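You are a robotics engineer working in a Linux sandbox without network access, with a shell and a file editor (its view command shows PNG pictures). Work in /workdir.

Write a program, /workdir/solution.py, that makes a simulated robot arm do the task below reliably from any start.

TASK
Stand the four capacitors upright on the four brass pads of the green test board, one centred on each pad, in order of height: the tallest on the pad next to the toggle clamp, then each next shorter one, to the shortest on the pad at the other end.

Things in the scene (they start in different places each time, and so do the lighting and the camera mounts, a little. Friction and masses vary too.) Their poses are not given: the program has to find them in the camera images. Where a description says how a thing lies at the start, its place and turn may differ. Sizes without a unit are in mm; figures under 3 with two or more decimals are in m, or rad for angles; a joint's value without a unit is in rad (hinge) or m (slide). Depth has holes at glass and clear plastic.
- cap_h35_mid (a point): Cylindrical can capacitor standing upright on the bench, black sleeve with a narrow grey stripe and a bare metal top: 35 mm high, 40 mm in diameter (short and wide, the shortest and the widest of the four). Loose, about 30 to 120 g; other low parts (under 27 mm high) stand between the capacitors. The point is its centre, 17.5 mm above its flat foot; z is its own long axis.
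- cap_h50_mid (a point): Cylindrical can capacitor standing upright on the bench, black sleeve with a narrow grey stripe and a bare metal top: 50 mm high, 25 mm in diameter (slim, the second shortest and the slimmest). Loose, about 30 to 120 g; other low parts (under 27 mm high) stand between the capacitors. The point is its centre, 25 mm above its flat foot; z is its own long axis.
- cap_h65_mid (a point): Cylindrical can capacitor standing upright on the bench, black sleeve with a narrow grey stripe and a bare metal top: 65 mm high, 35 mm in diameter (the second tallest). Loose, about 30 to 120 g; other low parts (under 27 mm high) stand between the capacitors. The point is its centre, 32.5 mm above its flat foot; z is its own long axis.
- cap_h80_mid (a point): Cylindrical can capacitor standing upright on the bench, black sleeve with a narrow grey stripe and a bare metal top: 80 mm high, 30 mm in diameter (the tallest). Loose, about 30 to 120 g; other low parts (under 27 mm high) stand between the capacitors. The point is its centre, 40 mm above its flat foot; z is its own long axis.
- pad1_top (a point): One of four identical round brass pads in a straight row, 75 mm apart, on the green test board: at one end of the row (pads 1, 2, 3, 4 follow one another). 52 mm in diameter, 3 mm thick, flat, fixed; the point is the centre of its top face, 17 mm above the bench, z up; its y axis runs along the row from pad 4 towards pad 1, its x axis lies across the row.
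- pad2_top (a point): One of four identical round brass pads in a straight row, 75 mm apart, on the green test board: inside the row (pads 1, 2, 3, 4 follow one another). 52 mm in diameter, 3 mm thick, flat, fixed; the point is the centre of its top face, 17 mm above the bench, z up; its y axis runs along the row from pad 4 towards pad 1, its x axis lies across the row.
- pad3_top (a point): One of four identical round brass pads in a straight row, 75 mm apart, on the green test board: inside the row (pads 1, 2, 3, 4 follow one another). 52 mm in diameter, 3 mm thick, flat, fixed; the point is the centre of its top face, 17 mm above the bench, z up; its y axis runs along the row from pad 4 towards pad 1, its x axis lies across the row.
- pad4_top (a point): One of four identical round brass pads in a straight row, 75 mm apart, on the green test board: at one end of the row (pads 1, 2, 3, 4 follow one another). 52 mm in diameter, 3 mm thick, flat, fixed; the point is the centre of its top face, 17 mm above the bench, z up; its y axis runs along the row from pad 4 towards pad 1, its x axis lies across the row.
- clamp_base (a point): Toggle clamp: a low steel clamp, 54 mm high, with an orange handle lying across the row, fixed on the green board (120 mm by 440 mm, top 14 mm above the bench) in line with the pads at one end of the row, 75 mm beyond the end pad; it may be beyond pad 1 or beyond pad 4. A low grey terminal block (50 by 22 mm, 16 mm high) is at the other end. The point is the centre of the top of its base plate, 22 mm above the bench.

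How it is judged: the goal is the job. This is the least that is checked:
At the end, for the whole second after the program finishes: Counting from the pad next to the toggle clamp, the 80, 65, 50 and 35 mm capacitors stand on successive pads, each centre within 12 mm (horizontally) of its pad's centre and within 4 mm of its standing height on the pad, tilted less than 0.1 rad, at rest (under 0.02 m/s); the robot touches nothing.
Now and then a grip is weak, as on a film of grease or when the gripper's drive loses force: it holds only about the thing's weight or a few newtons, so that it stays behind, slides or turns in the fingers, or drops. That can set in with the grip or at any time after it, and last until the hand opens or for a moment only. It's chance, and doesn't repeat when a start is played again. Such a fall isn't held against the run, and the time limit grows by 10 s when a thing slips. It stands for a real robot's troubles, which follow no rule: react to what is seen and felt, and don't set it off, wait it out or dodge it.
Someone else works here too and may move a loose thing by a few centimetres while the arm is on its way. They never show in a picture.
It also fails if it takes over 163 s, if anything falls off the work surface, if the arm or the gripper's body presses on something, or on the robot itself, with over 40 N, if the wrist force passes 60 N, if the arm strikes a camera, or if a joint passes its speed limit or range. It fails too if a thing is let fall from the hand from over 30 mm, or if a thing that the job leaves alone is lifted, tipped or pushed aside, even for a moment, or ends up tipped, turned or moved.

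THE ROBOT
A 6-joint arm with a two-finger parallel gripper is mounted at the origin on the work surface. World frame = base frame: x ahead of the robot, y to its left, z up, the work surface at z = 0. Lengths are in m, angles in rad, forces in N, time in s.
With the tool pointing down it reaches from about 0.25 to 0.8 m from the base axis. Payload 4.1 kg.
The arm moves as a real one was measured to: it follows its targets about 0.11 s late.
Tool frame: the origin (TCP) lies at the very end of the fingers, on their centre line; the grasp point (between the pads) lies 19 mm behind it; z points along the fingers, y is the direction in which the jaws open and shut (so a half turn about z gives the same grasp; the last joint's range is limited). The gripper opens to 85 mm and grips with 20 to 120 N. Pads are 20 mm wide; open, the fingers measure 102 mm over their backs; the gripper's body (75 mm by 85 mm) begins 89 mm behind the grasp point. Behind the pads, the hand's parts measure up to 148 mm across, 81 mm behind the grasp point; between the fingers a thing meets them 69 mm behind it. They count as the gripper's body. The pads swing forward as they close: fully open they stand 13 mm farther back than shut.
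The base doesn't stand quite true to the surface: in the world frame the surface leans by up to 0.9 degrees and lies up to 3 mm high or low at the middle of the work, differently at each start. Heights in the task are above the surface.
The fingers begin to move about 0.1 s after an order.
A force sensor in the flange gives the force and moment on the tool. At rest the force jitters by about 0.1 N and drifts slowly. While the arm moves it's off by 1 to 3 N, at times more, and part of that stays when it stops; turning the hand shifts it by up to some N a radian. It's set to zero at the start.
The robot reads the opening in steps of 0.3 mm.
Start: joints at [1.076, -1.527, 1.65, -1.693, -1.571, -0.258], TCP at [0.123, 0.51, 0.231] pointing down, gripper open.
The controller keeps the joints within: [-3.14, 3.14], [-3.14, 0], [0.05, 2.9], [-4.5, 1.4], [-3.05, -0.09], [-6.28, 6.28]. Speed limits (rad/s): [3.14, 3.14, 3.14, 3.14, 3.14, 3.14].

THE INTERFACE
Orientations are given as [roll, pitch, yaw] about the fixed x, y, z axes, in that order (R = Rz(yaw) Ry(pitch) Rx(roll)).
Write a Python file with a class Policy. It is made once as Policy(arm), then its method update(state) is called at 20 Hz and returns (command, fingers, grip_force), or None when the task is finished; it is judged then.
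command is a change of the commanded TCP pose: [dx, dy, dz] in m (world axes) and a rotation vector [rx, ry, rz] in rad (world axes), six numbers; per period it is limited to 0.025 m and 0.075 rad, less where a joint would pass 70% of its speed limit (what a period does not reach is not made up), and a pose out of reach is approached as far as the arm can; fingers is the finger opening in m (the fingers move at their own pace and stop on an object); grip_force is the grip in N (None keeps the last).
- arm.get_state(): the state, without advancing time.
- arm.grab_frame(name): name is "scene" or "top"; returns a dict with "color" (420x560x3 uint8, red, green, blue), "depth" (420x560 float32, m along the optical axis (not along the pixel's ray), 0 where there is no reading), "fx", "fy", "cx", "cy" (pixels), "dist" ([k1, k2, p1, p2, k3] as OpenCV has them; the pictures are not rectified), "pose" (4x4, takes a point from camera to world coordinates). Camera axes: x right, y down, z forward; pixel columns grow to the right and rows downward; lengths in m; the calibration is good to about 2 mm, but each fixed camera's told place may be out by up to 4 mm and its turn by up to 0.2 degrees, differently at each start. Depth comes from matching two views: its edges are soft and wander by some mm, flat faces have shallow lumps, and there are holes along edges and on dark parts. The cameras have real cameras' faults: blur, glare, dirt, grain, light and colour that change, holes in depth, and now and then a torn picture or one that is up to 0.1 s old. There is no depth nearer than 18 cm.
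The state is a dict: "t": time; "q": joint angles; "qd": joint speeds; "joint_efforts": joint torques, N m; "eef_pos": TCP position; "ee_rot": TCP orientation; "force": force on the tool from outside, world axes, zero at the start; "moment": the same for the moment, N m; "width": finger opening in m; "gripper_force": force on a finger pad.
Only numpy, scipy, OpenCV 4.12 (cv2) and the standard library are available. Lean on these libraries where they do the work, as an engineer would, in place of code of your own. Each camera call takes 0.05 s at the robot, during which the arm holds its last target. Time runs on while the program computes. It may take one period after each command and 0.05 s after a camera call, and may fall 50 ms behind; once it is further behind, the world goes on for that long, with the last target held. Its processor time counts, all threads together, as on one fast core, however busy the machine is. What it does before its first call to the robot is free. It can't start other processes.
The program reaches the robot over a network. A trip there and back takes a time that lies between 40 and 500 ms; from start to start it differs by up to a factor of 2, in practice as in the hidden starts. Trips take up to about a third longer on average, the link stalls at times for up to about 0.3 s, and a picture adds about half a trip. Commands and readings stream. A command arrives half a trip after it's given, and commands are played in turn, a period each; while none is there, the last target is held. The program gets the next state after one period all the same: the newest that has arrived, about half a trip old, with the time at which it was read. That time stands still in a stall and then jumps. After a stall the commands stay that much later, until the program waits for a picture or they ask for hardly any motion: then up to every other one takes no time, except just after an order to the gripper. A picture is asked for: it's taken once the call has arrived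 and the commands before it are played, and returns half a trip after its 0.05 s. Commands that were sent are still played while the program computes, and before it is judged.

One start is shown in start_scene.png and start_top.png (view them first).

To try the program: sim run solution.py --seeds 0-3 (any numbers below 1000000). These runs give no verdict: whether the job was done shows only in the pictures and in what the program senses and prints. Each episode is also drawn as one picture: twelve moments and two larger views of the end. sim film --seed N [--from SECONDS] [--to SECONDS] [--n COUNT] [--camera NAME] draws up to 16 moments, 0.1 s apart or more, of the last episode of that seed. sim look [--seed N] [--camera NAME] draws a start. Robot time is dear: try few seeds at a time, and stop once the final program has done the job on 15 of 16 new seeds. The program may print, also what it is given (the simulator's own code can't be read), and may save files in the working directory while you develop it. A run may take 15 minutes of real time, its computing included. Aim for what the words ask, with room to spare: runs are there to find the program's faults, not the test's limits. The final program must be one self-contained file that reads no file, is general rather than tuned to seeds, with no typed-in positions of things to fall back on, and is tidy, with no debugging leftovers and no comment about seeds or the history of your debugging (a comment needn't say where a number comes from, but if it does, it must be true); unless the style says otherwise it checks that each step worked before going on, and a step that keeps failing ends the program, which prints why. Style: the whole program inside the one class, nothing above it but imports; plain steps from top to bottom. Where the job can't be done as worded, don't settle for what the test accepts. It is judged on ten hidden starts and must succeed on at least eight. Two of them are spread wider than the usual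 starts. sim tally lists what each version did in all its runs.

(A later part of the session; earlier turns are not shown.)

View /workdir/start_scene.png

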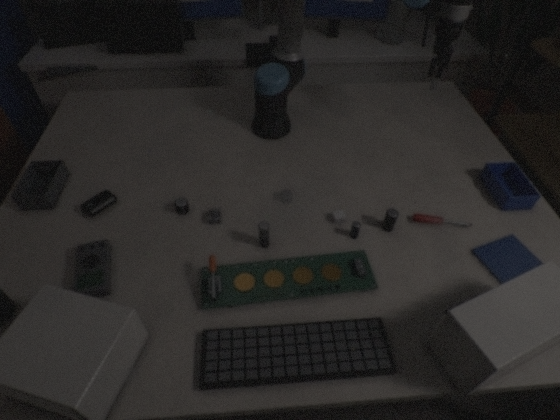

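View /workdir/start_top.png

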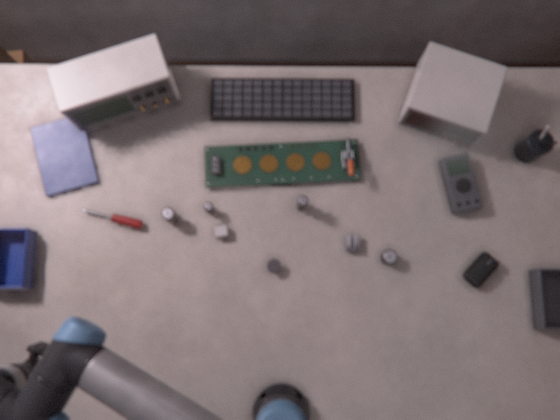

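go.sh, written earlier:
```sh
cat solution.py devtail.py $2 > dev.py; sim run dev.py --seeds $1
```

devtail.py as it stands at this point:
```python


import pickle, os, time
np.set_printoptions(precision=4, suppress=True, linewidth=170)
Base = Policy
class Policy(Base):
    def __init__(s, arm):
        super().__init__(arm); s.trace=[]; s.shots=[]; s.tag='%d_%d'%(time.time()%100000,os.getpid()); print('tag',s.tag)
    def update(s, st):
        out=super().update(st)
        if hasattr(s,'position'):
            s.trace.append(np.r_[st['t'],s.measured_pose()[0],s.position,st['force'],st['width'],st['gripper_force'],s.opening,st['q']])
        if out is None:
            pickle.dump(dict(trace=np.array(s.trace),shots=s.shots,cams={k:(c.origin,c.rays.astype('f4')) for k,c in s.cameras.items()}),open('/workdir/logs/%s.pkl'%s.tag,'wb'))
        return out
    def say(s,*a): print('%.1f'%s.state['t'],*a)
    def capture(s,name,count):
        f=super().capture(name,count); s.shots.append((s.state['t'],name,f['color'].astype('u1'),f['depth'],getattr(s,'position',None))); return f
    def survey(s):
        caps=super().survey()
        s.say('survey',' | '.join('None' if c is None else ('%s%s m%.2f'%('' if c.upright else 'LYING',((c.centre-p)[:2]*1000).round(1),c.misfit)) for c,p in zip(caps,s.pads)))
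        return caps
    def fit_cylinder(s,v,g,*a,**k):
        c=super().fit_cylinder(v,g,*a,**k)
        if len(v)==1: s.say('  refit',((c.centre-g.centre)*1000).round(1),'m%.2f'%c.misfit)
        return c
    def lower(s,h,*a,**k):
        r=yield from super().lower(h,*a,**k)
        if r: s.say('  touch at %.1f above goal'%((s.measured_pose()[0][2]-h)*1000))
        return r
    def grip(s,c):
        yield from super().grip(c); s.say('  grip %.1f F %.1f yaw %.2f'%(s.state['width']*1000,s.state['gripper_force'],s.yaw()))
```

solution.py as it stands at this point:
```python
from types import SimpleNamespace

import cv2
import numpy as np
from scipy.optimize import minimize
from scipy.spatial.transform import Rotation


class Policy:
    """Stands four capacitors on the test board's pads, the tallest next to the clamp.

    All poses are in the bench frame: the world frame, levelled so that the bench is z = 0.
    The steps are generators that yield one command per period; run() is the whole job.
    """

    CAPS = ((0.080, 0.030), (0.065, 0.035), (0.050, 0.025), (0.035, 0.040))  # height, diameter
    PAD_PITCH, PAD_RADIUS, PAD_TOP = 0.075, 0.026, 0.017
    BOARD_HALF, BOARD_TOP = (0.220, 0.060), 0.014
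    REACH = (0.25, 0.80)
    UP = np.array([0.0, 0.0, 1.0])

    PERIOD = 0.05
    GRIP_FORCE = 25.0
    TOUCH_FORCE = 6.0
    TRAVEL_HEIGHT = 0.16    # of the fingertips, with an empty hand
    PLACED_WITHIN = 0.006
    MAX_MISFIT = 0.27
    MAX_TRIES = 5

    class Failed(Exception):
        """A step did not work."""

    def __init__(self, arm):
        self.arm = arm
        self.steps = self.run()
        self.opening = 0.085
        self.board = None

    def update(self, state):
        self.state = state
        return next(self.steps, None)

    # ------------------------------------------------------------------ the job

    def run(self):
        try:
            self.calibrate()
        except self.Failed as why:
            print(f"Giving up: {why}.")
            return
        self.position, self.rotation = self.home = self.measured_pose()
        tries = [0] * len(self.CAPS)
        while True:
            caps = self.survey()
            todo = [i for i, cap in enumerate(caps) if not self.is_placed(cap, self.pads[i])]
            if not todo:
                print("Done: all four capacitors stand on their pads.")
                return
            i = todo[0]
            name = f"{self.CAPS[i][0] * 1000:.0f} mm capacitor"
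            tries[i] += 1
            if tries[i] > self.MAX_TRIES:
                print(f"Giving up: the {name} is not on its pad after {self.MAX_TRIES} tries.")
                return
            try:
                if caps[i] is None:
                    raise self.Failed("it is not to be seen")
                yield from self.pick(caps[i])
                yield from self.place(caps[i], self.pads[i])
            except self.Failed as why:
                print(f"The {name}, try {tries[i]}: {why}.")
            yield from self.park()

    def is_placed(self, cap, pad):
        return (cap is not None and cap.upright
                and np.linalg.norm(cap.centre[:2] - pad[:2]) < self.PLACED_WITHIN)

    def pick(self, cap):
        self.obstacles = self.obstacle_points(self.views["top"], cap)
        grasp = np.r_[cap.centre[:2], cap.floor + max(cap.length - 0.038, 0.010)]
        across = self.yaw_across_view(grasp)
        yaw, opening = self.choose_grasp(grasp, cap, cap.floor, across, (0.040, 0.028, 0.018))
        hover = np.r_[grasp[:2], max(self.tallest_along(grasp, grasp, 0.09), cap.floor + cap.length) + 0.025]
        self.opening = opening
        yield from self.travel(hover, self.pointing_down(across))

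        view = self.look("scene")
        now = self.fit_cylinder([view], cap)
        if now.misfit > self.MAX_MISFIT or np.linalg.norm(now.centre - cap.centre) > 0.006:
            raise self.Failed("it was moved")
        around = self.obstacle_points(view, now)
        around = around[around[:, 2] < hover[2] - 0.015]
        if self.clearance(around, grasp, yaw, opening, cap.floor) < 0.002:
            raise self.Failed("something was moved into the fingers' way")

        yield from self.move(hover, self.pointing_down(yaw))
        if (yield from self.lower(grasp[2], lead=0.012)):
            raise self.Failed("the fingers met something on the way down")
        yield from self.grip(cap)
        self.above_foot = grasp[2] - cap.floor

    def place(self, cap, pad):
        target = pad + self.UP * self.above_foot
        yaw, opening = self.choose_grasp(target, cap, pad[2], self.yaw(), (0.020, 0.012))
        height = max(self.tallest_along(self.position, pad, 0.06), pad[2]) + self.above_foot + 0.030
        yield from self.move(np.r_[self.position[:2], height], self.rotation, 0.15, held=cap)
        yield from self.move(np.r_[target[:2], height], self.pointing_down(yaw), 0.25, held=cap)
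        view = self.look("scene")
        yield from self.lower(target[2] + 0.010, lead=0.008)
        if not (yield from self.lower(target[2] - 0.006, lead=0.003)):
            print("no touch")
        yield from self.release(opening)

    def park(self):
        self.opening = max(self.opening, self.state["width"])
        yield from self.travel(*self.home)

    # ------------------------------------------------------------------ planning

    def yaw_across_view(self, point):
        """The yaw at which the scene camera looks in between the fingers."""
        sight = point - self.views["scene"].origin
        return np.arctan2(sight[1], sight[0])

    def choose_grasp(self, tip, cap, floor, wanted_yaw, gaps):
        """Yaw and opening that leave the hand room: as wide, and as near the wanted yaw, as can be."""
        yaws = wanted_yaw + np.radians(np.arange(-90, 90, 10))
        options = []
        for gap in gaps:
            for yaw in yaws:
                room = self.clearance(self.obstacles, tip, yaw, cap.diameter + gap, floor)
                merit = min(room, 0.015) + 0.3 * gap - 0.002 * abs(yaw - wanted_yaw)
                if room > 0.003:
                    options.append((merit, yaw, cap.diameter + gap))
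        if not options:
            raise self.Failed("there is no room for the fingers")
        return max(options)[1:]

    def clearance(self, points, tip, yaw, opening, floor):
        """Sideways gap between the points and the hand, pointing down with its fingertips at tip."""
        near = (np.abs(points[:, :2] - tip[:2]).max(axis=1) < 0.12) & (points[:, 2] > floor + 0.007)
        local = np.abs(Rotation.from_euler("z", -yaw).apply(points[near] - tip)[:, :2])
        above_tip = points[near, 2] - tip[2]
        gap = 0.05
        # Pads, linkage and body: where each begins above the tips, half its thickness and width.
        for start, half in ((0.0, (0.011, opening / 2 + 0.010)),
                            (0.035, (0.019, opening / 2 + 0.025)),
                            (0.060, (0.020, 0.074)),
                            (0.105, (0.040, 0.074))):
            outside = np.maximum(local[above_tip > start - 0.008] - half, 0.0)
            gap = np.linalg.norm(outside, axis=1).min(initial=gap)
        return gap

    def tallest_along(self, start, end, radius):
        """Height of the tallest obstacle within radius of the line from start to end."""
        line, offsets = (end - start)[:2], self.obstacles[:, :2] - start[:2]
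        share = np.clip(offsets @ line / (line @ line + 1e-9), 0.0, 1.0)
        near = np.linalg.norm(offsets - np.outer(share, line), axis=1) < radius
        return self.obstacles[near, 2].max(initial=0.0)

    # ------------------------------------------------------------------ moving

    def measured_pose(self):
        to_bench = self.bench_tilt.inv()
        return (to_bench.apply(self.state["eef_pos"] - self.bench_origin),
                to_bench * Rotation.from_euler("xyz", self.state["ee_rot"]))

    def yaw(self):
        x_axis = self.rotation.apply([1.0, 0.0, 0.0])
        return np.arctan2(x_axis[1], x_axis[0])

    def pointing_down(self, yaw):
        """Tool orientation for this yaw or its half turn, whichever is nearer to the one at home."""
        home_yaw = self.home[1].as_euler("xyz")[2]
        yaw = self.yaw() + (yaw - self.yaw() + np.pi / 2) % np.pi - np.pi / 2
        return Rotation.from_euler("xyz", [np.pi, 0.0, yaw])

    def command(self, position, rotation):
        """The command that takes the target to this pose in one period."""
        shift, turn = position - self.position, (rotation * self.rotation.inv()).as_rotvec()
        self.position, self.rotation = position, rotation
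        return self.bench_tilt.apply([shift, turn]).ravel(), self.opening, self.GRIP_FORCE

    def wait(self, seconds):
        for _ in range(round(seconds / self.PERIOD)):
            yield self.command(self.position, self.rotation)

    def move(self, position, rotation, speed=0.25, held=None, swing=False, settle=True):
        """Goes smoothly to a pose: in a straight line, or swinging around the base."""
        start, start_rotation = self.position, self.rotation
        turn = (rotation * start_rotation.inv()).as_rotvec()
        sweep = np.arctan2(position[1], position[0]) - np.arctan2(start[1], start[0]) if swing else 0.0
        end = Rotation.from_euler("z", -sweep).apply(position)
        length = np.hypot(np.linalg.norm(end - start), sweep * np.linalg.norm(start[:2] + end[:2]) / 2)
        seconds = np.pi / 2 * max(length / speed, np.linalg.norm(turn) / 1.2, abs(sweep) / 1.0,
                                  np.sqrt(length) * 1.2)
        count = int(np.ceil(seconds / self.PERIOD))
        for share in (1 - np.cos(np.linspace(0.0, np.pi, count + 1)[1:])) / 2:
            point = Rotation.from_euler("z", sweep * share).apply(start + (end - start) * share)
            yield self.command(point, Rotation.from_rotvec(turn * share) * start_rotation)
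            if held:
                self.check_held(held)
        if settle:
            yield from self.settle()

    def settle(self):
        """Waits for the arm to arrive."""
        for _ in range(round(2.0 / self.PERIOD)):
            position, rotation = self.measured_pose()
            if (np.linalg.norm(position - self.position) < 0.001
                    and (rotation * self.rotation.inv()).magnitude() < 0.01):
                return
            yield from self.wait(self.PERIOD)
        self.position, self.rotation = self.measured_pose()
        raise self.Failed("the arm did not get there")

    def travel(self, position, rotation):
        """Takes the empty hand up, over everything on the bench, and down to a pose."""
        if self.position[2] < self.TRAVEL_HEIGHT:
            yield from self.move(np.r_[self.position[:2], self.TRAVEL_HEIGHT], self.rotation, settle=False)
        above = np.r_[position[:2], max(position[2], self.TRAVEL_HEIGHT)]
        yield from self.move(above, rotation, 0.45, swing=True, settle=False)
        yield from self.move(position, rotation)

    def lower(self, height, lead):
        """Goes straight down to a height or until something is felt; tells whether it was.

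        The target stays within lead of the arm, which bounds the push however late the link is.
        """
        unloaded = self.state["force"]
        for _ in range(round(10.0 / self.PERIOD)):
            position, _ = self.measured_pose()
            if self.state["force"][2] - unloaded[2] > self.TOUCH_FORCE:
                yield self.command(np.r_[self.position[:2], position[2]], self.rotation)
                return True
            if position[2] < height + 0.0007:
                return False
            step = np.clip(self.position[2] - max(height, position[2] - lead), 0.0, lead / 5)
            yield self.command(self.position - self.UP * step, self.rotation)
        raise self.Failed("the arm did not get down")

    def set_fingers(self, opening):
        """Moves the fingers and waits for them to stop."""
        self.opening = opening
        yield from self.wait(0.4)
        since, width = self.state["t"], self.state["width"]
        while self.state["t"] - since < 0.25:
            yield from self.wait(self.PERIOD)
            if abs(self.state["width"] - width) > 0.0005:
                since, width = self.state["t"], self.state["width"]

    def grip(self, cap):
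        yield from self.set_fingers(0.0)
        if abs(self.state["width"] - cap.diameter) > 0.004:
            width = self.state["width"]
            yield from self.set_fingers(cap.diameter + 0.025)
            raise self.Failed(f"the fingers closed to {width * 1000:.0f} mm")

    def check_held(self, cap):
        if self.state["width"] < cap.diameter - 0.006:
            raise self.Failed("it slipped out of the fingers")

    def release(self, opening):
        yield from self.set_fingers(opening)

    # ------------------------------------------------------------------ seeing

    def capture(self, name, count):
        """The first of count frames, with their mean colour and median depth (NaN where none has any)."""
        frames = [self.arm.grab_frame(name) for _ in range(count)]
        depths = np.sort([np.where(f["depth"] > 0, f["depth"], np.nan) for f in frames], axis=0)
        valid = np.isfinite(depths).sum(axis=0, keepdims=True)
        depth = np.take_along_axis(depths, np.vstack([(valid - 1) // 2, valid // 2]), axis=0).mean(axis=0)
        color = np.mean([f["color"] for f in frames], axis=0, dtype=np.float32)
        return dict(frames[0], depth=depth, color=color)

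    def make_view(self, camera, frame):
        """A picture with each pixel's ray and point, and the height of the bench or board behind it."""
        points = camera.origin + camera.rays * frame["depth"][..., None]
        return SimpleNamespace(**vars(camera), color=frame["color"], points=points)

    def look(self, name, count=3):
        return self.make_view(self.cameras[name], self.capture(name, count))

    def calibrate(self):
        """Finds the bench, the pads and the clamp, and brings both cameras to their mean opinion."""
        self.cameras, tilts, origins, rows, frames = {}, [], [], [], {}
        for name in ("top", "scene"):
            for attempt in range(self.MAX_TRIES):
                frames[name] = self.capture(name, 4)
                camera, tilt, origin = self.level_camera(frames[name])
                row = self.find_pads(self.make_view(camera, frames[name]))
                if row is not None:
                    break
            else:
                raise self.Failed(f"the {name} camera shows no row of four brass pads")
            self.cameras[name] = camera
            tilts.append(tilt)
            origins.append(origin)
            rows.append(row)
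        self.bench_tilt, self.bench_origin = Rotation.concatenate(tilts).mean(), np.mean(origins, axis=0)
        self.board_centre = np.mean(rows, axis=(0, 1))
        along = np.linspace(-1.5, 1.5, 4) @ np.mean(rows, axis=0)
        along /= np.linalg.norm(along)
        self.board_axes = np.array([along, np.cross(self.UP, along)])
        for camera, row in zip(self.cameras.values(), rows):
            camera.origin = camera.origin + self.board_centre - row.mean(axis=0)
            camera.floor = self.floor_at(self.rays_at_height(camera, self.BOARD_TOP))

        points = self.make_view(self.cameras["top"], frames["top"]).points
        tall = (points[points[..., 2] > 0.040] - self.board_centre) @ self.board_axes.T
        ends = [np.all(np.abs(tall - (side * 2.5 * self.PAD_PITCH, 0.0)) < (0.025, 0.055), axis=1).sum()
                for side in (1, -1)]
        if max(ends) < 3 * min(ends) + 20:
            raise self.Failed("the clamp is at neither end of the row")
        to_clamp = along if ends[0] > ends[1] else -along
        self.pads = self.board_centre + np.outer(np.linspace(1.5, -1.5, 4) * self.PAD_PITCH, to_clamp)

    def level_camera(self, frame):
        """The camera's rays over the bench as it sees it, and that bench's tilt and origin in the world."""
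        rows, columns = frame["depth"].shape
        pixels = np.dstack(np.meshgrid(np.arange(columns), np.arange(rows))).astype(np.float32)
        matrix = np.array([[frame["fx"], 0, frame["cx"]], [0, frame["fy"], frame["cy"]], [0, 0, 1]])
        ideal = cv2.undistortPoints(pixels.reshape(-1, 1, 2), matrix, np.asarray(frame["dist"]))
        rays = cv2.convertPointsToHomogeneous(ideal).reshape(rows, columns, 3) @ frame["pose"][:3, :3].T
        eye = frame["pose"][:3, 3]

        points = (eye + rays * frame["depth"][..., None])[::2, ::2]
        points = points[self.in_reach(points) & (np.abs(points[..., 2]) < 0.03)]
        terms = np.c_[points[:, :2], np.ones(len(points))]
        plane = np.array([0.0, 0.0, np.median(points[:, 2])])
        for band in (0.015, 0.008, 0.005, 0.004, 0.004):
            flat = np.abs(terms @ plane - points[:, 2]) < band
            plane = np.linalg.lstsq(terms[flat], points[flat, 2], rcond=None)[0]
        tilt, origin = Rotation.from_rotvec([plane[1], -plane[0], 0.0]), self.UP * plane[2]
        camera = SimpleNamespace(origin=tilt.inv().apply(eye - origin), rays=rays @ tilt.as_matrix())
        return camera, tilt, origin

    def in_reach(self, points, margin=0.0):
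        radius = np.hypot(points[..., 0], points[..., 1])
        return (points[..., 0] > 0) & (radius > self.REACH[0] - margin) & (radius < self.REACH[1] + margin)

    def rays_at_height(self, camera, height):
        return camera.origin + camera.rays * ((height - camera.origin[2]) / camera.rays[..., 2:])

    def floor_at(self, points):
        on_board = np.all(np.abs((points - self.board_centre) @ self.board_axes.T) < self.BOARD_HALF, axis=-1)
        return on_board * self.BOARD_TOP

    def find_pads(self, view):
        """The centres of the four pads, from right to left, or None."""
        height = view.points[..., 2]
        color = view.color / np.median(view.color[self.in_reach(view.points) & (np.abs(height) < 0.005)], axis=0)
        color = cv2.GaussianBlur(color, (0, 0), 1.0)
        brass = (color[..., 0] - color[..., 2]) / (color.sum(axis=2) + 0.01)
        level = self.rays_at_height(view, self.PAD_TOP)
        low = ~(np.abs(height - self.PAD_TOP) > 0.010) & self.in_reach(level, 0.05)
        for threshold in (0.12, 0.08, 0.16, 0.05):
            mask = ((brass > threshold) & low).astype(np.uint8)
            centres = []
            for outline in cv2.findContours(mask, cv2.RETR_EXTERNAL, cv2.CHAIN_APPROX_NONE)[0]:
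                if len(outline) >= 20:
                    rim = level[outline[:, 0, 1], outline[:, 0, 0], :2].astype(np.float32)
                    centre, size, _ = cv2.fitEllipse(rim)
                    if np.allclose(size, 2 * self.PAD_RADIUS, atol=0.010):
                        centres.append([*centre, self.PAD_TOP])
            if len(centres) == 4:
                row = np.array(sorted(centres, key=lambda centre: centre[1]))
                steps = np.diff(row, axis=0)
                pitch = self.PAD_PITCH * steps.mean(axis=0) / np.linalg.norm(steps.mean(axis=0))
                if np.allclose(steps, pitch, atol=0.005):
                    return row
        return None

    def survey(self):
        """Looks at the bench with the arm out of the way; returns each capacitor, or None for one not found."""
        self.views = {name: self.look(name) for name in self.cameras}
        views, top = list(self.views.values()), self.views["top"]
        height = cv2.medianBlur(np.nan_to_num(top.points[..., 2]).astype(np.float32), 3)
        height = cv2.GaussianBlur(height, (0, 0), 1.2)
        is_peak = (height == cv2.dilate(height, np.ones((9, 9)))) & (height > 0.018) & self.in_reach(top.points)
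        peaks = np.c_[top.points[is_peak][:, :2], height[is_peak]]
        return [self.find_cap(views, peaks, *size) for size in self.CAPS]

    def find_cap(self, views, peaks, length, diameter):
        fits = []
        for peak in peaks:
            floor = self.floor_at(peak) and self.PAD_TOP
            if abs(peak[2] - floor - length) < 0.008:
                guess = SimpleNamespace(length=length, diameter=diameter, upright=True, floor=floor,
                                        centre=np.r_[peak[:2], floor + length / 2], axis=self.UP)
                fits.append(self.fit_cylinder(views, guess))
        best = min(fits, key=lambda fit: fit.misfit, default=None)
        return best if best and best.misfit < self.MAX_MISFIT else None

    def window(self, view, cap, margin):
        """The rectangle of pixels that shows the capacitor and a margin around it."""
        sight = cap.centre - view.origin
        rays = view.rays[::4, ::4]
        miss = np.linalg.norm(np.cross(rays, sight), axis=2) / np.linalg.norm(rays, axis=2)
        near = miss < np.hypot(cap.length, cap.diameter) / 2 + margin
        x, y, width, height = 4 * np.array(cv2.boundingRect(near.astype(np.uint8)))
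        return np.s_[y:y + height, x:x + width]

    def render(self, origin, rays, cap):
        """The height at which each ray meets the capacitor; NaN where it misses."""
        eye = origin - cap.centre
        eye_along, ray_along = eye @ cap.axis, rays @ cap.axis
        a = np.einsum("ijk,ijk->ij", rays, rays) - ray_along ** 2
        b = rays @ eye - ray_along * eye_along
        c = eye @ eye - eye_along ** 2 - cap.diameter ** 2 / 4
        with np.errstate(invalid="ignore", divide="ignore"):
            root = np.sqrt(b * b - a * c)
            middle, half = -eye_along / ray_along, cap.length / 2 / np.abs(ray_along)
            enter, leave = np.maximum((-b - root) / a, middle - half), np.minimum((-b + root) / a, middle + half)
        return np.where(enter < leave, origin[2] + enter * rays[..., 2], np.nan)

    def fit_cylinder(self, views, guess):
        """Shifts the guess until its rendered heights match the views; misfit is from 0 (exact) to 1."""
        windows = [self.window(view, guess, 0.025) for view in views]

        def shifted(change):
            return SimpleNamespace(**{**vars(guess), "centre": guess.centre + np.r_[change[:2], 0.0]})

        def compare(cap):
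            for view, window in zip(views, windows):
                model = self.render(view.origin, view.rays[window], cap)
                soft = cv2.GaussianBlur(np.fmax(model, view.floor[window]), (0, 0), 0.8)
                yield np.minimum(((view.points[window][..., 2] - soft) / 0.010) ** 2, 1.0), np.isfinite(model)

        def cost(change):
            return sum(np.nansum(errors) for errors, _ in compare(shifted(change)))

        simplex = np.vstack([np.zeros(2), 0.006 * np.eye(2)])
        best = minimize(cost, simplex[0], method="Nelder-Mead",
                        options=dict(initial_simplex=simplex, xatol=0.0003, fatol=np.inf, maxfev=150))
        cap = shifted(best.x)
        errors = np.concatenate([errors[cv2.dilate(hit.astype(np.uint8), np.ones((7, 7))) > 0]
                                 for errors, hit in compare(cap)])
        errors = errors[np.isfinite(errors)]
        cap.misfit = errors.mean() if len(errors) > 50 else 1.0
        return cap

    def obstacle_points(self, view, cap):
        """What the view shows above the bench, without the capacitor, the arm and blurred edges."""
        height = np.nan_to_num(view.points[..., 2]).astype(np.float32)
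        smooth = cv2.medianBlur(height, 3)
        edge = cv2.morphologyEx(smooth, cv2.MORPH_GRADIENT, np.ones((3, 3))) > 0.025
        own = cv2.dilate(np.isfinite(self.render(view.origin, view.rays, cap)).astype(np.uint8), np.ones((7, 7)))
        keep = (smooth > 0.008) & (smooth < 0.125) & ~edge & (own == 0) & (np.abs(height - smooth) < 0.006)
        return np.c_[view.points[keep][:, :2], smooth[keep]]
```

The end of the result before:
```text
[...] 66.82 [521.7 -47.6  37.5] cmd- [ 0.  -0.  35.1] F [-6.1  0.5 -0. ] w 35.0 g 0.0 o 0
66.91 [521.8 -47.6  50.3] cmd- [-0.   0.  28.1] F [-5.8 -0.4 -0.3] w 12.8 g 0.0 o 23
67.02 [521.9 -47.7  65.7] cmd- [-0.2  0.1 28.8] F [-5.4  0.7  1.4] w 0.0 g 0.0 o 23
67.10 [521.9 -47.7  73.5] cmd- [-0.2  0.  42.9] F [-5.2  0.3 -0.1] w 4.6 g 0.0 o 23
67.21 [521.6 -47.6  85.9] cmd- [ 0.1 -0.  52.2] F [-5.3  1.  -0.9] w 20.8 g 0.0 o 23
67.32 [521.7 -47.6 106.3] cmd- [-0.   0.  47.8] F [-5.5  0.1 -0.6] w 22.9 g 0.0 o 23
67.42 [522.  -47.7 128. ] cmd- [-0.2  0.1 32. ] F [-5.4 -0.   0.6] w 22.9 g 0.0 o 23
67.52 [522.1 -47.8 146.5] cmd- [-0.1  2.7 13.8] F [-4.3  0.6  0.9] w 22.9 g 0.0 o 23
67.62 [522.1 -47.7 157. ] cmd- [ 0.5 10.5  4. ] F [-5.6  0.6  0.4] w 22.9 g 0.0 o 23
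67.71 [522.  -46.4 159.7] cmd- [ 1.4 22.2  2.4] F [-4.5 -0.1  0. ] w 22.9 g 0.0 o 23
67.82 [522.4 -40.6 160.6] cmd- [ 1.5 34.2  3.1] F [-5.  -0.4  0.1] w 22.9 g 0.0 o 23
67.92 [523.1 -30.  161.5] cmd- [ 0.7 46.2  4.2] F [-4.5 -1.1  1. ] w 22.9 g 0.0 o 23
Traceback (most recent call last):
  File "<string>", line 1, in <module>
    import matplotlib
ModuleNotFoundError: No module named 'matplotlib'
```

```bash
cd /workdir; cat > edit.py <<'E'
s=open('solution.py').read()
see=s[s.index('    # ------------------------------------------------------------------ seeing'):s.index('    def survey(self):')]
win=s[s.index('    def window(self'):s.index('    def fit_cylinder(self')]
head='''from types import SimpleNamespace

import cv2
import numpy as np
from scipy.optimize import minimize
from scipy.spatial import KDTree
from scipy.spatial.transform import Rotation


class Policy:
    """Stands four capacitors on the test board's pads, the tallest next to the clamp.

    All poses are in the bench frame: the world frame, levelled so that the bench is z = 0.
    The steps are generators that yield one command per period; run() is the whole job.
    """

    SIZES = ((0.080, 0.030), (0.065, 0.035), (0.050, 0.025), (0.035, 0.040))  # length, diameter
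    PAD_PITCH, PAD_RADIUS, PAD_TOP = 0.075, 0.026, 0.017
    BOARD_HALF, BOARD_TOP = (0.220, 0.060), 0.014
    REACH = (0.25, 0.80)
    UP = np.array([0.0, 0.0, 1.0])

    PERIOD = 0.05
    GRIP_FORCE = 25.0
    TOUCH_FORCE = 6.0
    GENTLE_LEAD, BRISK_LEAD = 0.0035, 0.012  # see lower()
    TRAVEL_HEIGHT = 0.14                     # of the fingertips, with an empty hand
    CARRY_GAP = 0.030                        # under a carried capacitor
    PLACED_WITHIN = 0.006
    MAX_MISFIT = 0.27                        # see fit_cylinder()
    MAX_TRIES = 5

    class Failed(Exception):
        """A step did not work."""

    def __init__(self, arm):
        self.arm = arm
        self.steps = self.run()
        self.opening = 0.085
        self.held = None
        self.fixtures = None

    def update(self, state):
        self.state = state
        return next(self.steps, None)

    # ------------------------------------------------------------------ the job

    def run(self):
        try:
            self.calibrate()
            self.position, self.rotation = self.measured_pose()
            self.home = self.position
            tries = [0] * len(self.SIZES)
            self.survey()
            while (i := self.next_cap()) is not None:
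                name = f"{self.SIZES[i][0] * 1000:.0f} mm capacitor"
                tries[i] += 1
                if tries[i] > self.MAX_TRIES:
                    raise self.Failed(f"the {name} is not on its pad after {self.MAX_TRIES} tries")
                try:
                    yield from self.bring_to_pad(i)
                    if self.next_cap() is not None:
                        continue
                except self.Failed as why:
                    print(f"The {name}, try {tries[i]}: {why}.")
                    yield from self.empty_hand()
                yield from self.travel(self.home, self.yaw())
                self.survey()
            print("Done: all four capacitors stand on their pads.")
        except self.Failed as why:
            print(f"Giving up: {why}.")

    def next_cap(self):
        """Which capacitor to move now: first any that is in the way on the board, then the tallest."""
        todo = [i for i, cap in enumerate(self.caps) if cap is None or not cap.upright
                or np.linalg.norm((cap.centre - self.pads[i])[:2]) > self.PLACED_WITHIN]
        on_board = [i for i in todo if self.caps[i] and self.floor_at(self.caps[i].centre)]
        return (on_board + todo + [None])[0]

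    def bring_to_pad(self, i):
        cap = self.caps[i]
        if cap is None:
            raise self.Failed("it is not to be seen")
        if not cap.upright:
            yield from self.stand_up(cap)
        yield from self.approach(cap)
        yield from self.pick(cap)
        yield from self.put_down(cap, self.pads[i])
        yield from self.check_placement(cap)

    def approach(self, cap):
        """Hovers over the capacitor and looks again, following it if it has been moved."""
        for _ in range(self.MAX_TRIES):
            self.opening = cap.diameter + 0.040
            height = max(self.tallest_along(cap, cap.centre, cap.centre, 0.09), self.top_of(cap)) + 0.020
            yield from self.travel(np.r_[cap.centre[:2], height], self.yaw_across_view(cap.centre))
            if np.linalg.norm(self.look_again(cap)) < 0.006:
                return
        raise self.Failed("it does not keep still")

    def pick(self, cap):
        """Grips the standing capacitor from above and lifts it clear."""
        floor = self.foot_of(cap)
        tip = np.r_[cap.centre[:2], floor + max(cap.length - 0.038, 0.010)]
        yaw, self.opening = self.choose_grasp(cap, tip, floor, self.yaw(), 90, (0.040, 0.028, 0.018))
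        yield from self.move(np.r_[tip[:2], self.position[2]], self.pointing_down(yaw))
        for height, lead in ((self.top_of(cap), self.BRISK_LEAD), (self.top_of(cap) - 0.012, self.GENTLE_LEAD),
                             (tip[2], self.BRISK_LEAD)):
            if (yield from self.lower(height, lead)):
                raise self.Failed("the fingers met something on the way down")
        self.tip_height = tip[2] - floor
        yield from self.grip_and_lift(cap)

    def grip_and_lift(self, cap):
        """Closes the fingers and lifts; a grip that feels weak is put back and made anew."""
        height = self.position[2]
        for _ in range(self.MAX_TRIES):
            yield from self.set_fingers(0.0)
            if abs(self.state["width"] - cap.diameter) > 0.004:
                width = self.state["width"]
                yield from self.set_fingers(cap.diameter + 0.018)
                raise self.Failed(f"the fingers closed to {width * 1000:.0f} mm")
            self.held = cap
            if self.grip_is_firm():
                yield from self.move(self.position + self.UP * self.CARRY_GAP, self.rotation)
                if self.grip_is_firm():
                    return
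                yield from self.lower(height, self.GENTLE_LEAD)
            print("The grip is weak: gripping again.")
            yield from self.release(cap.diameter + 0.014)
            yield from self.move(np.r_[self.position[:2], height], self.rotation)
        raise self.Failed("the grip stays weak")

    def carry(self, cap, spot, yaw):
        """Carries the capacitor to above a spot, clear of what is on the way."""
        tallest = max(self.tallest_along(cap, self.position, spot, 0.055), spot[2])
        height = max(tallest + self.tip_height + self.CARRY_GAP, self.position[2])
        yield from self.move(np.r_[self.position[:2], height], self.rotation, settle=False)
        yield from self.move(np.r_[spot[:2], height], self.pointing_down(yaw))

    def put_down(self, cap, spot):
        """Carries the capacitor to a spot and sets it down there the way it hangs in the hand."""
        tip = spot + self.UP * self.tip_height
        yaw, _ = self.choose_grasp(cap, tip, spot[2], self.yaw(), 90, (0.020, 0.012))
        yield from self.carry(cap, spot, yaw)
        self.recent = self.obstacle_points(self.look("scene", 2), [])
        yaw, opening = self.choose_grasp(cap, tip, spot[2], yaw, 90, (0.020, 0.012))
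        yield from self.move(tip + self.UP * self.CARRY_GAP, self.pointing_down(yaw))
        yield from self.set_down(tip[2], opening)
        cap.centre = spot + self.UP * cap.length / 2

    def set_down(self, height, opening):
        """Lowers until the capacitor rests, with the fingertips at about this height, and lets go."""
        touched = yield from self.lower(height - 0.008, self.GENTLE_LEAD)
        if not touched and self.grip_is_firm():
            raise self.Failed("nothing was felt under it")
        yield from self.release(opening)

    def check_placement(self, cap):
        """Looks at the capacitor just set down.

        The jaws centre it, so its offset in their direction is the cameras' error, which is taken out.
        """
        jaws = self.rotation.apply([0.0, 1.0, 0.0])
        yield from self.move(np.r_[self.position[:2], self.TRAVEL_HEIGHT], self.rotation)
        offset = self.look_again(cap)
        if np.linalg.norm(offset) < 0.012:
            error = 0.8 * (offset @ jaws) * jaws
            self.bench_origin, self.position = self.bench_origin - error, self.position + error

    def stand_up(self, cap):
        """Takes a fallen capacitor to a free spot and stands it on its foot there."""
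        yield from self.approach(cap)
        floor = cap.centre[2] - cap.diameter / 2
        yaw, self.opening = self.choose_grasp(cap, np.r_[cap.centre[:2], floor], floor,
                                              np.arctan2(cap.axis[1], cap.axis[0]), 5, (0.025, 0.016, 0.010))
        spot = self.free_spot(cap)
        yield from self.move(np.r_[cap.centre[:2], self.position[2]], self.pointing_down(yaw))
        yield from self.grip_lying(cap, floor)

        # Find out which end is the metal top, and lay the capacitor down across the arm.
        yield from self.carry(cap, spot, self.yaw_across_view(spot))
        top_in_tool = yield from self.find_top(cap)
        across_arm = self.pointing_down(np.arctan2(spot[1], spot[0]) + np.pi / 2)
        yield from self.move(spot + self.UP * (self.tip_height + 0.015), across_arm)
        yield from self.set_down(self.tip_height, cap.diameter + 0.025)

        # Grip it with the hand leaning 45 degrees to its top, and lean as far the other way.
        hinge = np.cross(self.UP, across_arm.apply(top_in_tool))
        yield from self.move(spot + self.UP * 0.020, Rotation.from_rotvec(hinge * np.pi / 4) * across_arm)
        yield from self.grip_lying(cap, 0.0)
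        standing = spot + self.UP * cap.length / 2
        yield from self.move(standing + self.UP * 0.025, Rotation.from_rotvec(-hinge * np.pi / 4) * across_arm)
        yield from self.set_down(standing[2], cap.diameter + 0.025)
        cap.upright, cap.centre, cap.axis = True, standing, self.UP

    def grip_lying(self, cap, floor):
        """Feels for the surface on both sides of a lying capacitor, and grips it just above that."""
        if (yield from self.lower(floor + 0.012, 2 * self.GENTLE_LEAD)):
            raise self.Failed("the fingers met something on the way down")
        yield from self.lower(floor - 0.010, self.GENTLE_LEAD)
        rise = cap.diameter / 2 - 0.007
        yield from self.move(self.position + self.UP * rise, self.rotation)
        self.tip_height = self.position[2] - floor
        yield from self.grip_and_lift(cap)

    def find_top(self, cap):
        """Shows both ends of the capacitor to the scene camera; returns the brighter, in tool axes."""
        ends = []
        for turn in (0.0, np.copysign(0.99 * np.pi, self.state["q"][5])):
            yield from self.move(self.position, Rotation.from_euler("z", turn) * self.rotation)
            view = self.look("scene", 2)
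            centre = self.position + self.UP * (cap.diameter / 2 - self.tip_height)
            end = np.array([np.sign(self.rotation.inv().apply(view.origin - centre)[0]), 0.0, 0.0])
            axis = self.rotation.apply(end)
            ends.append((self.face_brightness(view, cap, centre + axis * cap.length / 2, axis), end[0]))
        return np.array([max(ends)[1], 0.0, 0.0])

    def empty_hand(self):
        """After a failed step: puts down on a free spot whatever is still in the hand."""
        if self.held:
            try:
                spot = self.free_spot(self.held)
                yield from self.carry(self.held, spot, self.yaw())
                yield from self.set_down(self.tip_height, self.held.diameter + 0.020)
            except self.Failed:
                if self.held:
                    raise

    # ------------------------------------------------------------------ planning

    def top_of(self, cap):
        return cap.centre[2] + (cap.length if cap.upright else cap.diameter) / 2

    def foot_of(self, cap):
        return cap.centre[2] - cap.length / 2

    def obstacles(self, cap):
        """Points on everything but this capacitor."""
        points = [self.clutter, self.recent]
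        for other in self.caps:
            if other and other is not cap:
                angle, along = (grid.ravel() for grid in np.meshgrid(np.linspace(0, 2 * np.pi, 24),
                                                                     np.linspace(-1, 1, 12)))
                sleeve = np.c_[np.cos(angle) * other.diameter, np.sin(angle) * other.diameter, along * other.length]
                points.append(other.centre + Rotation.align_vectors([other.axis], [self.UP])[0].apply(sleeve / 2))
        return np.vstack(points)

    def yaw_across_view(self, point):
        """The yaw at which the scene camera looks in between the fingers."""
        sight = point - self.cameras["scene"].origin
        return np.arctan2(sight[1], sight[0])

    def choose_grasp(self, cap, tip, floor, wanted_yaw, degrees, gaps):
        """Yaw and opening that leave the hand room: as wide, and as near the wanted yaw, as can be."""
        points = self.obstacles(cap)
        points = points[(np.linalg.norm((points - tip)[:, :2], axis=1) < 0.12) & (points[:, 2] > floor + 0.008)]
        options = []
        for turn in np.radians(np.linspace(-degrees, degrees, 19)):
            local = Rotation.from_euler("z", -wanted_yaw - turn).apply(points - tip)
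            for gap in gaps:
                room = self.clearance(local, cap.diameter + gap)
                if room > 0.002:
                    merit = min(room, 0.015) + 0.3 * gap - 0.002 * abs(turn)
                    options.append((merit, wanted_yaw + turn, cap.diameter + gap))
        if not options:
            raise self.Failed("there is no room for the fingers")
        return max(options)[1:]

    def clearance(self, points, opening):
        """Sideways gap between the hand and points given from its tips, y along the jaws and z up."""
        gap = 0.05
        # Pads, linkage and body: where each begins above the tips, half its thickness and half its width.
        for start, half in ((0.0, (0.011, opening / 2 + 0.010)), (0.035, (0.019, opening / 2 + 0.025)),
                            (0.060, (0.020, 0.074)), (0.105, (0.040, 0.074))):
            outside = np.maximum(np.abs(points[points[:, 2] > start - 0.008, :2]) - half, 0.0)
            gap = np.linalg.norm(outside, axis=1).min(initial=gap)
        return gap

    def tallest_along(self, cap, start, end, radius):
        """Height of the tallest other thing within radius of the line from start to end."""
        points = self.obstacles(cap)
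        line, offsets = (end - start)[:2], (points - start)[:, :2]
        share = np.clip(offsets @ line / (line @ line + 1e-9), 0.0, 1.0)
        near = np.linalg.norm(offsets - np.outer(share, line), axis=1) < radius
        return points[near, 2].max(initial=0.0)

    def free_spot(self, cap):
        """A bare place on the bench, near the hand, where the hand has room to lean."""
        radius, bearing = (grid.ravel() for grid in np.meshgrid(np.linspace(0.32, 0.54, 12),
                                                                np.linspace(-0.8, 0.7, 31)))
        spots = np.c_[radius * np.cos(bearing), radius * np.sin(bearing), np.zeros(len(radius))]
        points = self.obstacles(cap)
        room = np.min([KDTree(points[points[:, 2] > height, :2]).query(spots[:, :2])[0] - height
                       for height in (0.0, 0.03, 0.06)], axis=0)
        best = np.argmax(np.minimum(room, 0.11) - 0.08 * np.linalg.norm(spots - self.position, axis=1))
        if room[best] < 0.06:
            raise self.Failed("there is no free spot on the bench")
        return spots[best]

    # ------------------------------------------------------------------ moving

    def measured_pose(self):
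        to_bench = self.bench_tilt.inv()
        return (to_bench.apply(self.state["eef_pos"] - self.bench_origin),
                to_bench * Rotation.from_euler("xyz", self.state["ee_rot"]))

    def yaw(self):
        return self.rotation.as_euler("xyz")[2]

    def pointing_down(self, yaw):
        """Tool orientation for this yaw or its half turn: the nearer, unless that winds up the last joint."""
        left = (yaw - self.yaw()) % np.pi
        turn = min(left, left - np.pi, key=lambda t: abs(t) + 3 * max(abs(self.state["q"][5] - t) - 3.0, 0.0))
        return Rotation.from_euler("xyz", [np.pi, 0.0, self.yaw() + turn])

    def step(self, position, rotation):
        """Takes the target to this pose in one period, and checks that what is held is still there."""
        shift, turn = position - self.position, (rotation * self.rotation.inv()).as_rotvec()
        self.position, self.rotation = position, rotation
        yield self.bench_tilt.apply([shift, turn]).ravel(), self.opening, self.GRIP_FORCE
        if self.held and self.state["width"] < self.held.diameter - 0.008:
            self.held = None
            raise self.Failed("it slipped out of the fingers")

    def hold_still(self):
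        yield from self.step(self.position, self.rotation)

    def move(self, position, rotation, speed=0.25, swing=False, settle=True):
        """Goes smoothly to a pose: in a straight line, or swinging around the base."""
        start, start_rotation = self.position, self.rotation
        turn = (rotation * start_rotation.inv()).as_rotvec()
        bearing = np.arctan2(position[1], position[0]) - np.arctan2(start[1], start[0])
        sweep = bearing if swing else 0.0
        end = Rotation.from_euler("z", -sweep).apply(position)
        length = np.hypot(np.linalg.norm(end - start), sweep * max(np.hypot(*start[:2]), np.hypot(*end[:2])))
        seconds = np.pi / 2 * max(length / speed, np.sqrt(length), np.linalg.norm(turn) / 1.3,
                                  abs(bearing - turn[2]) / 1.7)
        count = round(seconds / self.PERIOD) + 1
        for share in (1 - np.cos(np.linspace(0.0, np.pi, count + 1)[1:])) / 2:
            point = Rotation.from_euler("z", sweep * share).apply(start + (end - start) * share)
            yield from self.step(point, Rotation.from_rotvec(turn * share) * start_rotation)
        if settle:
            yield from self.settle()

    def settle(self):
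        """Waits for the arm to arrive."""
        for _ in range(round(2.0 / self.PERIOD)):
            position, rotation = self.measured_pose()
            if (np.linalg.norm(position - self.position) < 0.001
                    and (rotation * self.rotation.inv()).magnitude() < 0.01):
                return
            yield from self.hold_still()
        self.position, self.rotation = self.measured_pose()
        raise self.Failed("the arm did not get there")

    def travel(self, position, yaw):
        """Takes the empty hand up, over everything on the bench, and down to a position."""
        if self.position[2] < self.TRAVEL_HEIGHT - 0.001:
            yield from self.move(np.r_[self.position[:2], self.TRAVEL_HEIGHT], self.rotation, settle=False)
        above, rotation = np.r_[position[:2], max(position[2], self.TRAVEL_HEIGHT)], self.pointing_down(yaw)
        yield from self.move(above, rotation, 0.45, swing=True, settle=False)
        yield from self.move(position, rotation)

    def lower(self, height, lead):
        """Goes straight down to a height or until something is felt; tells whether it was.

        The target stays within lead of the arm, which bounds the push however late the link is.
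        """
        unloaded = self.state["force"][2]
        for _ in range(round(10.0 / self.PERIOD)):
            actual = self.measured_pose()[0][2]
            if self.state["force"][2] - unloaded > self.TOUCH_FORCE:
                yield from self.step(np.r_[self.position[:2], actual], self.rotation)
                return True
            if actual < height + 0.0007:
                return False
            down = np.clip(self.position[2] - max(height, actual - lead), 0.0, lead / 5)
            yield from self.step(self.position - self.UP * down, self.rotation)
        raise self.Failed("the arm did not get down")

    def set_fingers(self, opening):
        """Orders an opening and waits until the fingers have reached it or stopped on something."""
        self.opening = opening
        widths = []
        for _ in range(round(2.0 / self.PERIOD)):
            yield from self.hold_still()
            widths = widths[-3:] + [self.state["width"]]
            stopped = opening == 0.0 and self.state["gripper_force"] > 0.2 and len(widths) > 3 and np.ptp(widths) < 0.001
            if stopped or abs(widths[-1] - opening) < 0.002:
                return
        raise self.Failed("the fingers did not move as ordered")

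    def grip_is_firm(self):
        return self.state["gripper_force"] > self.GRIP_FORCE / 2

    def release(self, opening):
        self.held = None
        yield from self.set_fingers(opening)

'''
mid='''    def survey(self):
        """With the arm out of the way, finds the capacitors (None for one not seen) and all other things."""
        views = top, _ = self.look("top"), self.look("scene")
        height = cv2.medianBlur(np.nan_to_num(top.points[..., 2]).astype(np.float32), 3)
        height = cv2.GaussianBlur(height, (0, 0), 1.2)
        is_peak = (height == cv2.dilate(height, np.ones((9, 9)))) & (height > 0.018) & self.in_reach(top.points)
        peaks = np.c_[top.points[is_peak][:, :2], height[is_peak]]
        self.caps = [self.find_cap(views, peaks, *size) for size in self.SIZES]
        self.clutter = self.obstacle_points(top, [cap for cap in self.caps if cap])
        self.recent = np.empty((0, 3))
        if self.fixtures is None and all(self.caps):
            self.fixtures = KDTree(self.clutter)

    def find_cap(self, views, peaks, length, diameter):
        """The best fit of this size: standing at any peak, or lying at one that was not there at first."""
        fits = []
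        for peak in peaks:
            floor = self.floor_at(peak) and self.PAD_TOP
            if abs(peak[2] - floor - length) < 0.008:
                fits.append(self.fit_cylinder(views, SimpleNamespace(
                    length=length, diameter=diameter, upright=True,
                    centre=np.r_[peak[:2], floor + length / 2], axis=self.UP)))
        if self.fixtures is not None and not any(fit.misfit < 0.2 for fit in fits):
            for peak in peaks[self.fixtures.query(peaks)[0] > 0.006]:
                if -0.008 < peak[2] - diameter < 0.025:
                    fits += [self.fit_cylinder(views, SimpleNamespace(
                        length=length, diameter=diameter, upright=False,
                        centre=peak - self.UP * diameter / 2, axis=np.array([np.cos(yaw), np.sin(yaw), 0.0])))
                        for yaw in np.radians([0, 60, 120])]
        best = min(fits, key=lambda fit: fit.misfit, default=None)
        return best if best and best.misfit < self.MAX_MISFIT else None

    def look_again(self, cap):
        """Updates the capacitor and its surroundings from the scene camera; returns how far it was off."""
        view = self.look("scene")
        fit = self.fit_cylinder([view], cap)
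        if fit.misfit > self.MAX_MISFIT:
            raise self.Failed("it is not where it should be")
        offset = fit.centre - cap.centre
        cap.centre, cap.axis = fit.centre, fit.axis
        self.recent = self.obstacle_points(view, [cap])
        return offset

'''
tail='''    def fit_cylinder(self, views, guess):
        """Moves the guess until its rendered heights match the views; misfit is from 0 (exact) to 1."""
        windows = [self.window(view, guess, 0.025) for view in views]
        steps = [0.006, 0.006] if guess.upright else [0.010, 0.010, 0.003, 0.4, 0.1]

        def moved(change):
            x, y, z, yaw, pitch = np.r_[change, np.zeros(5 - len(change))]
            turn = Rotation.from_rotvec(self.UP * yaw + np.cross(self.UP, guess.axis) * pitch)
            return SimpleNamespace(**dict(vars(guess), centre=guess.centre + (x, y, z), axis=turn.apply(guess.axis)))

        def compare(cap):
            for view, window in zip(views, windows):
                model = self.render(view.origin, view.rays[window], cap)
                soft = cv2.GaussianBlur(np.fmax(model, view.floor[window]), (0, 0), 0.8)
                yield np.minimum(((view.points[window][..., 2] - soft) / 0.010) ** 2, 1.0), np.isfinite(model)

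        def cost(change):
            return sum(np.nansum(errors) for errors, _ in compare(moved(change)))

        simplex = np.vstack([np.zeros(len(steps)), np.diag(steps)])
        cap = moved(minimize(cost, simplex[0], method="Nelder-Mead",
                             options=dict(initial_simplex=simplex, xatol=0.0003, fatol=np.inf, maxfev=160)).x)
        errors = np.concatenate([errors[self.grown(hit, 3)] for errors, hit in compare(cap)])
        errors = errors[np.isfinite(errors)]
        cap.misfit = errors.mean() if len(errors) > 50 else 1.0
        return cap

    def face_brightness(self, view, cap, centre, axis):
        """Brightness of the middle of an end face."""
        face = SimpleNamespace(length=0.001, diameter=0.6 * cap.diameter, centre=centre, axis=axis)
        return np.median(view.color[np.isfinite(self.render(view.origin, view.rays, face))])

    def obstacle_points(self, view, caps):
        """What the view shows above the bench, without these capacitors, the robot and blurred edges."""
        height = np.nan_to_num(view.points[..., 2]).astype(np.float32)
        smooth = cv2.medianBlur(height, 3)
        edge = cv2.morphologyEx(smooth, cv2.MORPH_GRADIENT, np.ones((3, 3))) > 0.025
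        from_hand = np.linalg.norm(view.points[..., :2] - self.position[:2], axis=2)
        skip = (height > 0.125) | ((from_hand < 0.08) & (height > self.position[2] - 0.008))
        if self.held:
            skip |= (from_hand < self.held.diameter / 2 + 0.006) & (height > self.PAD_TOP + 0.008)
        for cap in caps:
            window = self.window(view, cap, 0.02)
            skip[window] |= np.isfinite(self.render(view.origin, view.rays[window], cap))
        keep = (smooth > 0.008) & (np.abs(height - smooth) < 0.006) & ~edge & ~self.grown(skip, 3)
        keep = cv2.morphologyEx(keep.astype(np.uint8), cv2.MORPH_OPEN, np.ones((2, 2))) > 0
        return np.c_[view.points[keep][:, :2], smooth[keep]]

    def grown(self, mask, pixels):
        return cv2.dilate(mask.astype(np.uint8), np.ones((2 * pixels + 1,) * 2)) > 0
'''
tail=tail.replace('''        keep = cv2.morphologyEx(keep.astype(np.uint8), cv2.MORPH_OPEN, np.ones((2, 2))) > 0
''','''        keep &= cv2.blur(keep.astype(np.float32), (3, 3)) > 0.4
''')
open('solution.py','w').write(head+see+mid+win+tail)
d=open('devtail.py').read()
d=d.replace("caps=super().survey()","super().survey(); caps=s.caps").replace("        return caps\n","")
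d=d[:d.index("    def grip(s,c)")]+'''    def grip_and_lift(s,c):
        s.say('  grip at',s.position,'yaw %.2f open %.0f q6 %.1f'%(s.yaw(),s.opening*1000,s.state['q'][5])); yield from super().grip_and_lift(c)
    def face_brightness(s,v,c,ce,ax):
        b=super().face_brightness(v,c,ce,ax); s.say('  face',b,'bench',np.median(v.color[np.abs(v.points[...,2])<.005]),ce); return b
'''
open('devtail.py','w').write(d)
E
python3 edit.py
cat > tip.py <<'E'


Dev = Policy
class Policy(Dev):
    """test rig: tips capacitors over on purpose before the job"""
    WHICH=[0,3]
    done=None
    def bring_to_pad(s,i):
        if s.done is None: s.done=set()
        if i in s.WHICH and i not in s.done:
            s.done.add(i); cap=s.caps[i]
            yield from s.approach(cap); yield from s.pick(cap)
            spot=s.free_spot(cap); rng=np.random.default_rng(int(s.pads[0][0]*1e6))
            yield from s.carry(cap,spot,np.arctan2(spot[1],spot[0])+np.pi/2+rng.uniform(-.7,.7))
            r=Rotation.from_rotvec(s.rotation.apply([0,1,0])*rng.choice([-1,1])*(1.0 if i==3 else .75))*s.rotation
            yield from s.move(spot+s.UP*(s.tip_height+.025),r)
            yield from s.lower(0.005,.0035); yield from s.release(.08)
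            raise s.Failed('TIPPED')
        yield from super().bring_to_pad(i)
E
sh go.sh 6-7 tip.py
```

```text
seed 6: stopped at 31.85 s: the force at the wrist passed 60 N (31.85 s, 1.33 s of it while the program computed)
  peaks (forces smoothed over 0.04 s; joint_speed as a share of its limit): {'wrist_N': 60.18, 'joint_speed': 0.41}
  printed:
    tag 17528_15304
    0.0 survey [-133.8 -223.2] m0.16 | [-122.7 -389.4] m0.15 | [-131.3  402.2] m0.10 | [-266.9  345.1] m0.10
    6.3   refit [-0.6  0.5  0. ] m0.11
    9.5   grip at [ 0.5062 -0.1225  0.042 ] yaw 0.08 open 70 q6 -0.6
    16.1   touch at 34.1 above goal
    The 80 mm capacitor, try 1: TIPPED.
    20.7 survey LYING[-178.8 -228.3] m0.10 | [-122.7 -389.4] m0.17 | [-131.2  402.1] m0.10 | [-267.8  345.4] m0.10
    26.7   refit [-1.9 -0.1 -0.3] m0.10
    31.7   touch at 3.5 above goal
seed 7: stopped at 136.72 s: the force at the wrist passed 60 N (136.72 s, 1.4 s of it while the program computed)
  peaks (forces smoothed over 0.04 s; joint_speed as a share of its limit): {'wrist_N': 62.12, 'joint_speed': 0.48}
  printed:
    tag 17528_15305
    0.0 survey [-170.6 -333.1] m0.12 | [-125.4  331.5] m0.17 | [-133.5  197. ] m0.13 | [-206.1   20.8] m0.10
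    7.9   refit [-0.6 -0.   0. ] m0.06
    11.8   grip at [ 0.5005 -0.2585  0.042 ] yaw 0.26 open 70 q6 -1.0
    18.1   touch at 33.7 above goal
    The 80 mm capacitor, try 1: TIPPED.
    23.5 survey LYING[-254.3 -406.3] m0.10 | [-125.4  331.1] m0.17 | [-133.1  196.8] m0.12 | [-206.1   20.9] m0.11
    30.3   refit [-0.1  1.1  0.2] m0.03
    35.4   touch at 5.4 above goal
    35.9   grip at [ 0.4173 -0.3304  0.0031] yaw 0.39 open 55 q6 -1.3
    37.8   face 14.5 bench 36.5 [ 0.4678 -0.3141  0.045 ]
    42.4   face 30.5 bench 36.5 [ 0.4674 -0.313   0.045 ]
    45.8   touch at 7.7 above goal
    49.2   touch at 13.5 above goal
    49.6   grip at [ 0.4299 -0.3268  0.0118] yaw -2.22 open 55 q6 1.8
    55.6   touch at 7.6 above goal
    58.7   refit [-3.6 -3.3  0. ] m0.10
    62.9   grip at [ 0.4263 -0.3301  0.042 ] yaw -2.82 open 70 q6 1.9
    71.6   touch at 8.2 above goal
    72.9   refit [-0.1  0.3  0. ] m0.13
    77.1   refit [-0.9  1.2  0. ] m0.08
    80.9   grip at [0.5391 0.3323 0.027 ] yaw -0.56 open 75 q6 0.9
    89.9   touch at 8.1 above goal
    91.3   refit [ 0.5 -0.5  0. ] m0.15
    93.7   refit [ 0.5 -0.1  0. ] m0.06
    97.7   grip at [0.5266 0.122  0.012 ] yaw -0.29 open 65 q6 0.3
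    105.6   touch at 7.9 above goal
    107.1   refit [ 0.8 -1.3  0. ] m0.09
    110.1   refit [-0.2  0.4  0. ] m0.05
    113.7   grip at [ 0.4466 -0.1282  0.01  ] yaw 0.07 open 80 q6 -0.7
    119.7   touch at 15.2 above goal
    The 35 mm capacitor, try 1: TIPPED.
    124.3 survey [0.8 0.5] m0.17 | [ 0.7 -0.7] m0.19 | [ 2.4 -1.5] m0.18 | LYING[-200.6   34.3] m0.13
    130.0   refit [-0.4  0.7  0.1] m0.03
    136.6   touch at 3.7 above goal
seed 6 drawn, picture: /workdir/pics/film_11_6.png
seed 7 drawn, picture: /workdir/pics/film_11_7.png
2 run
```

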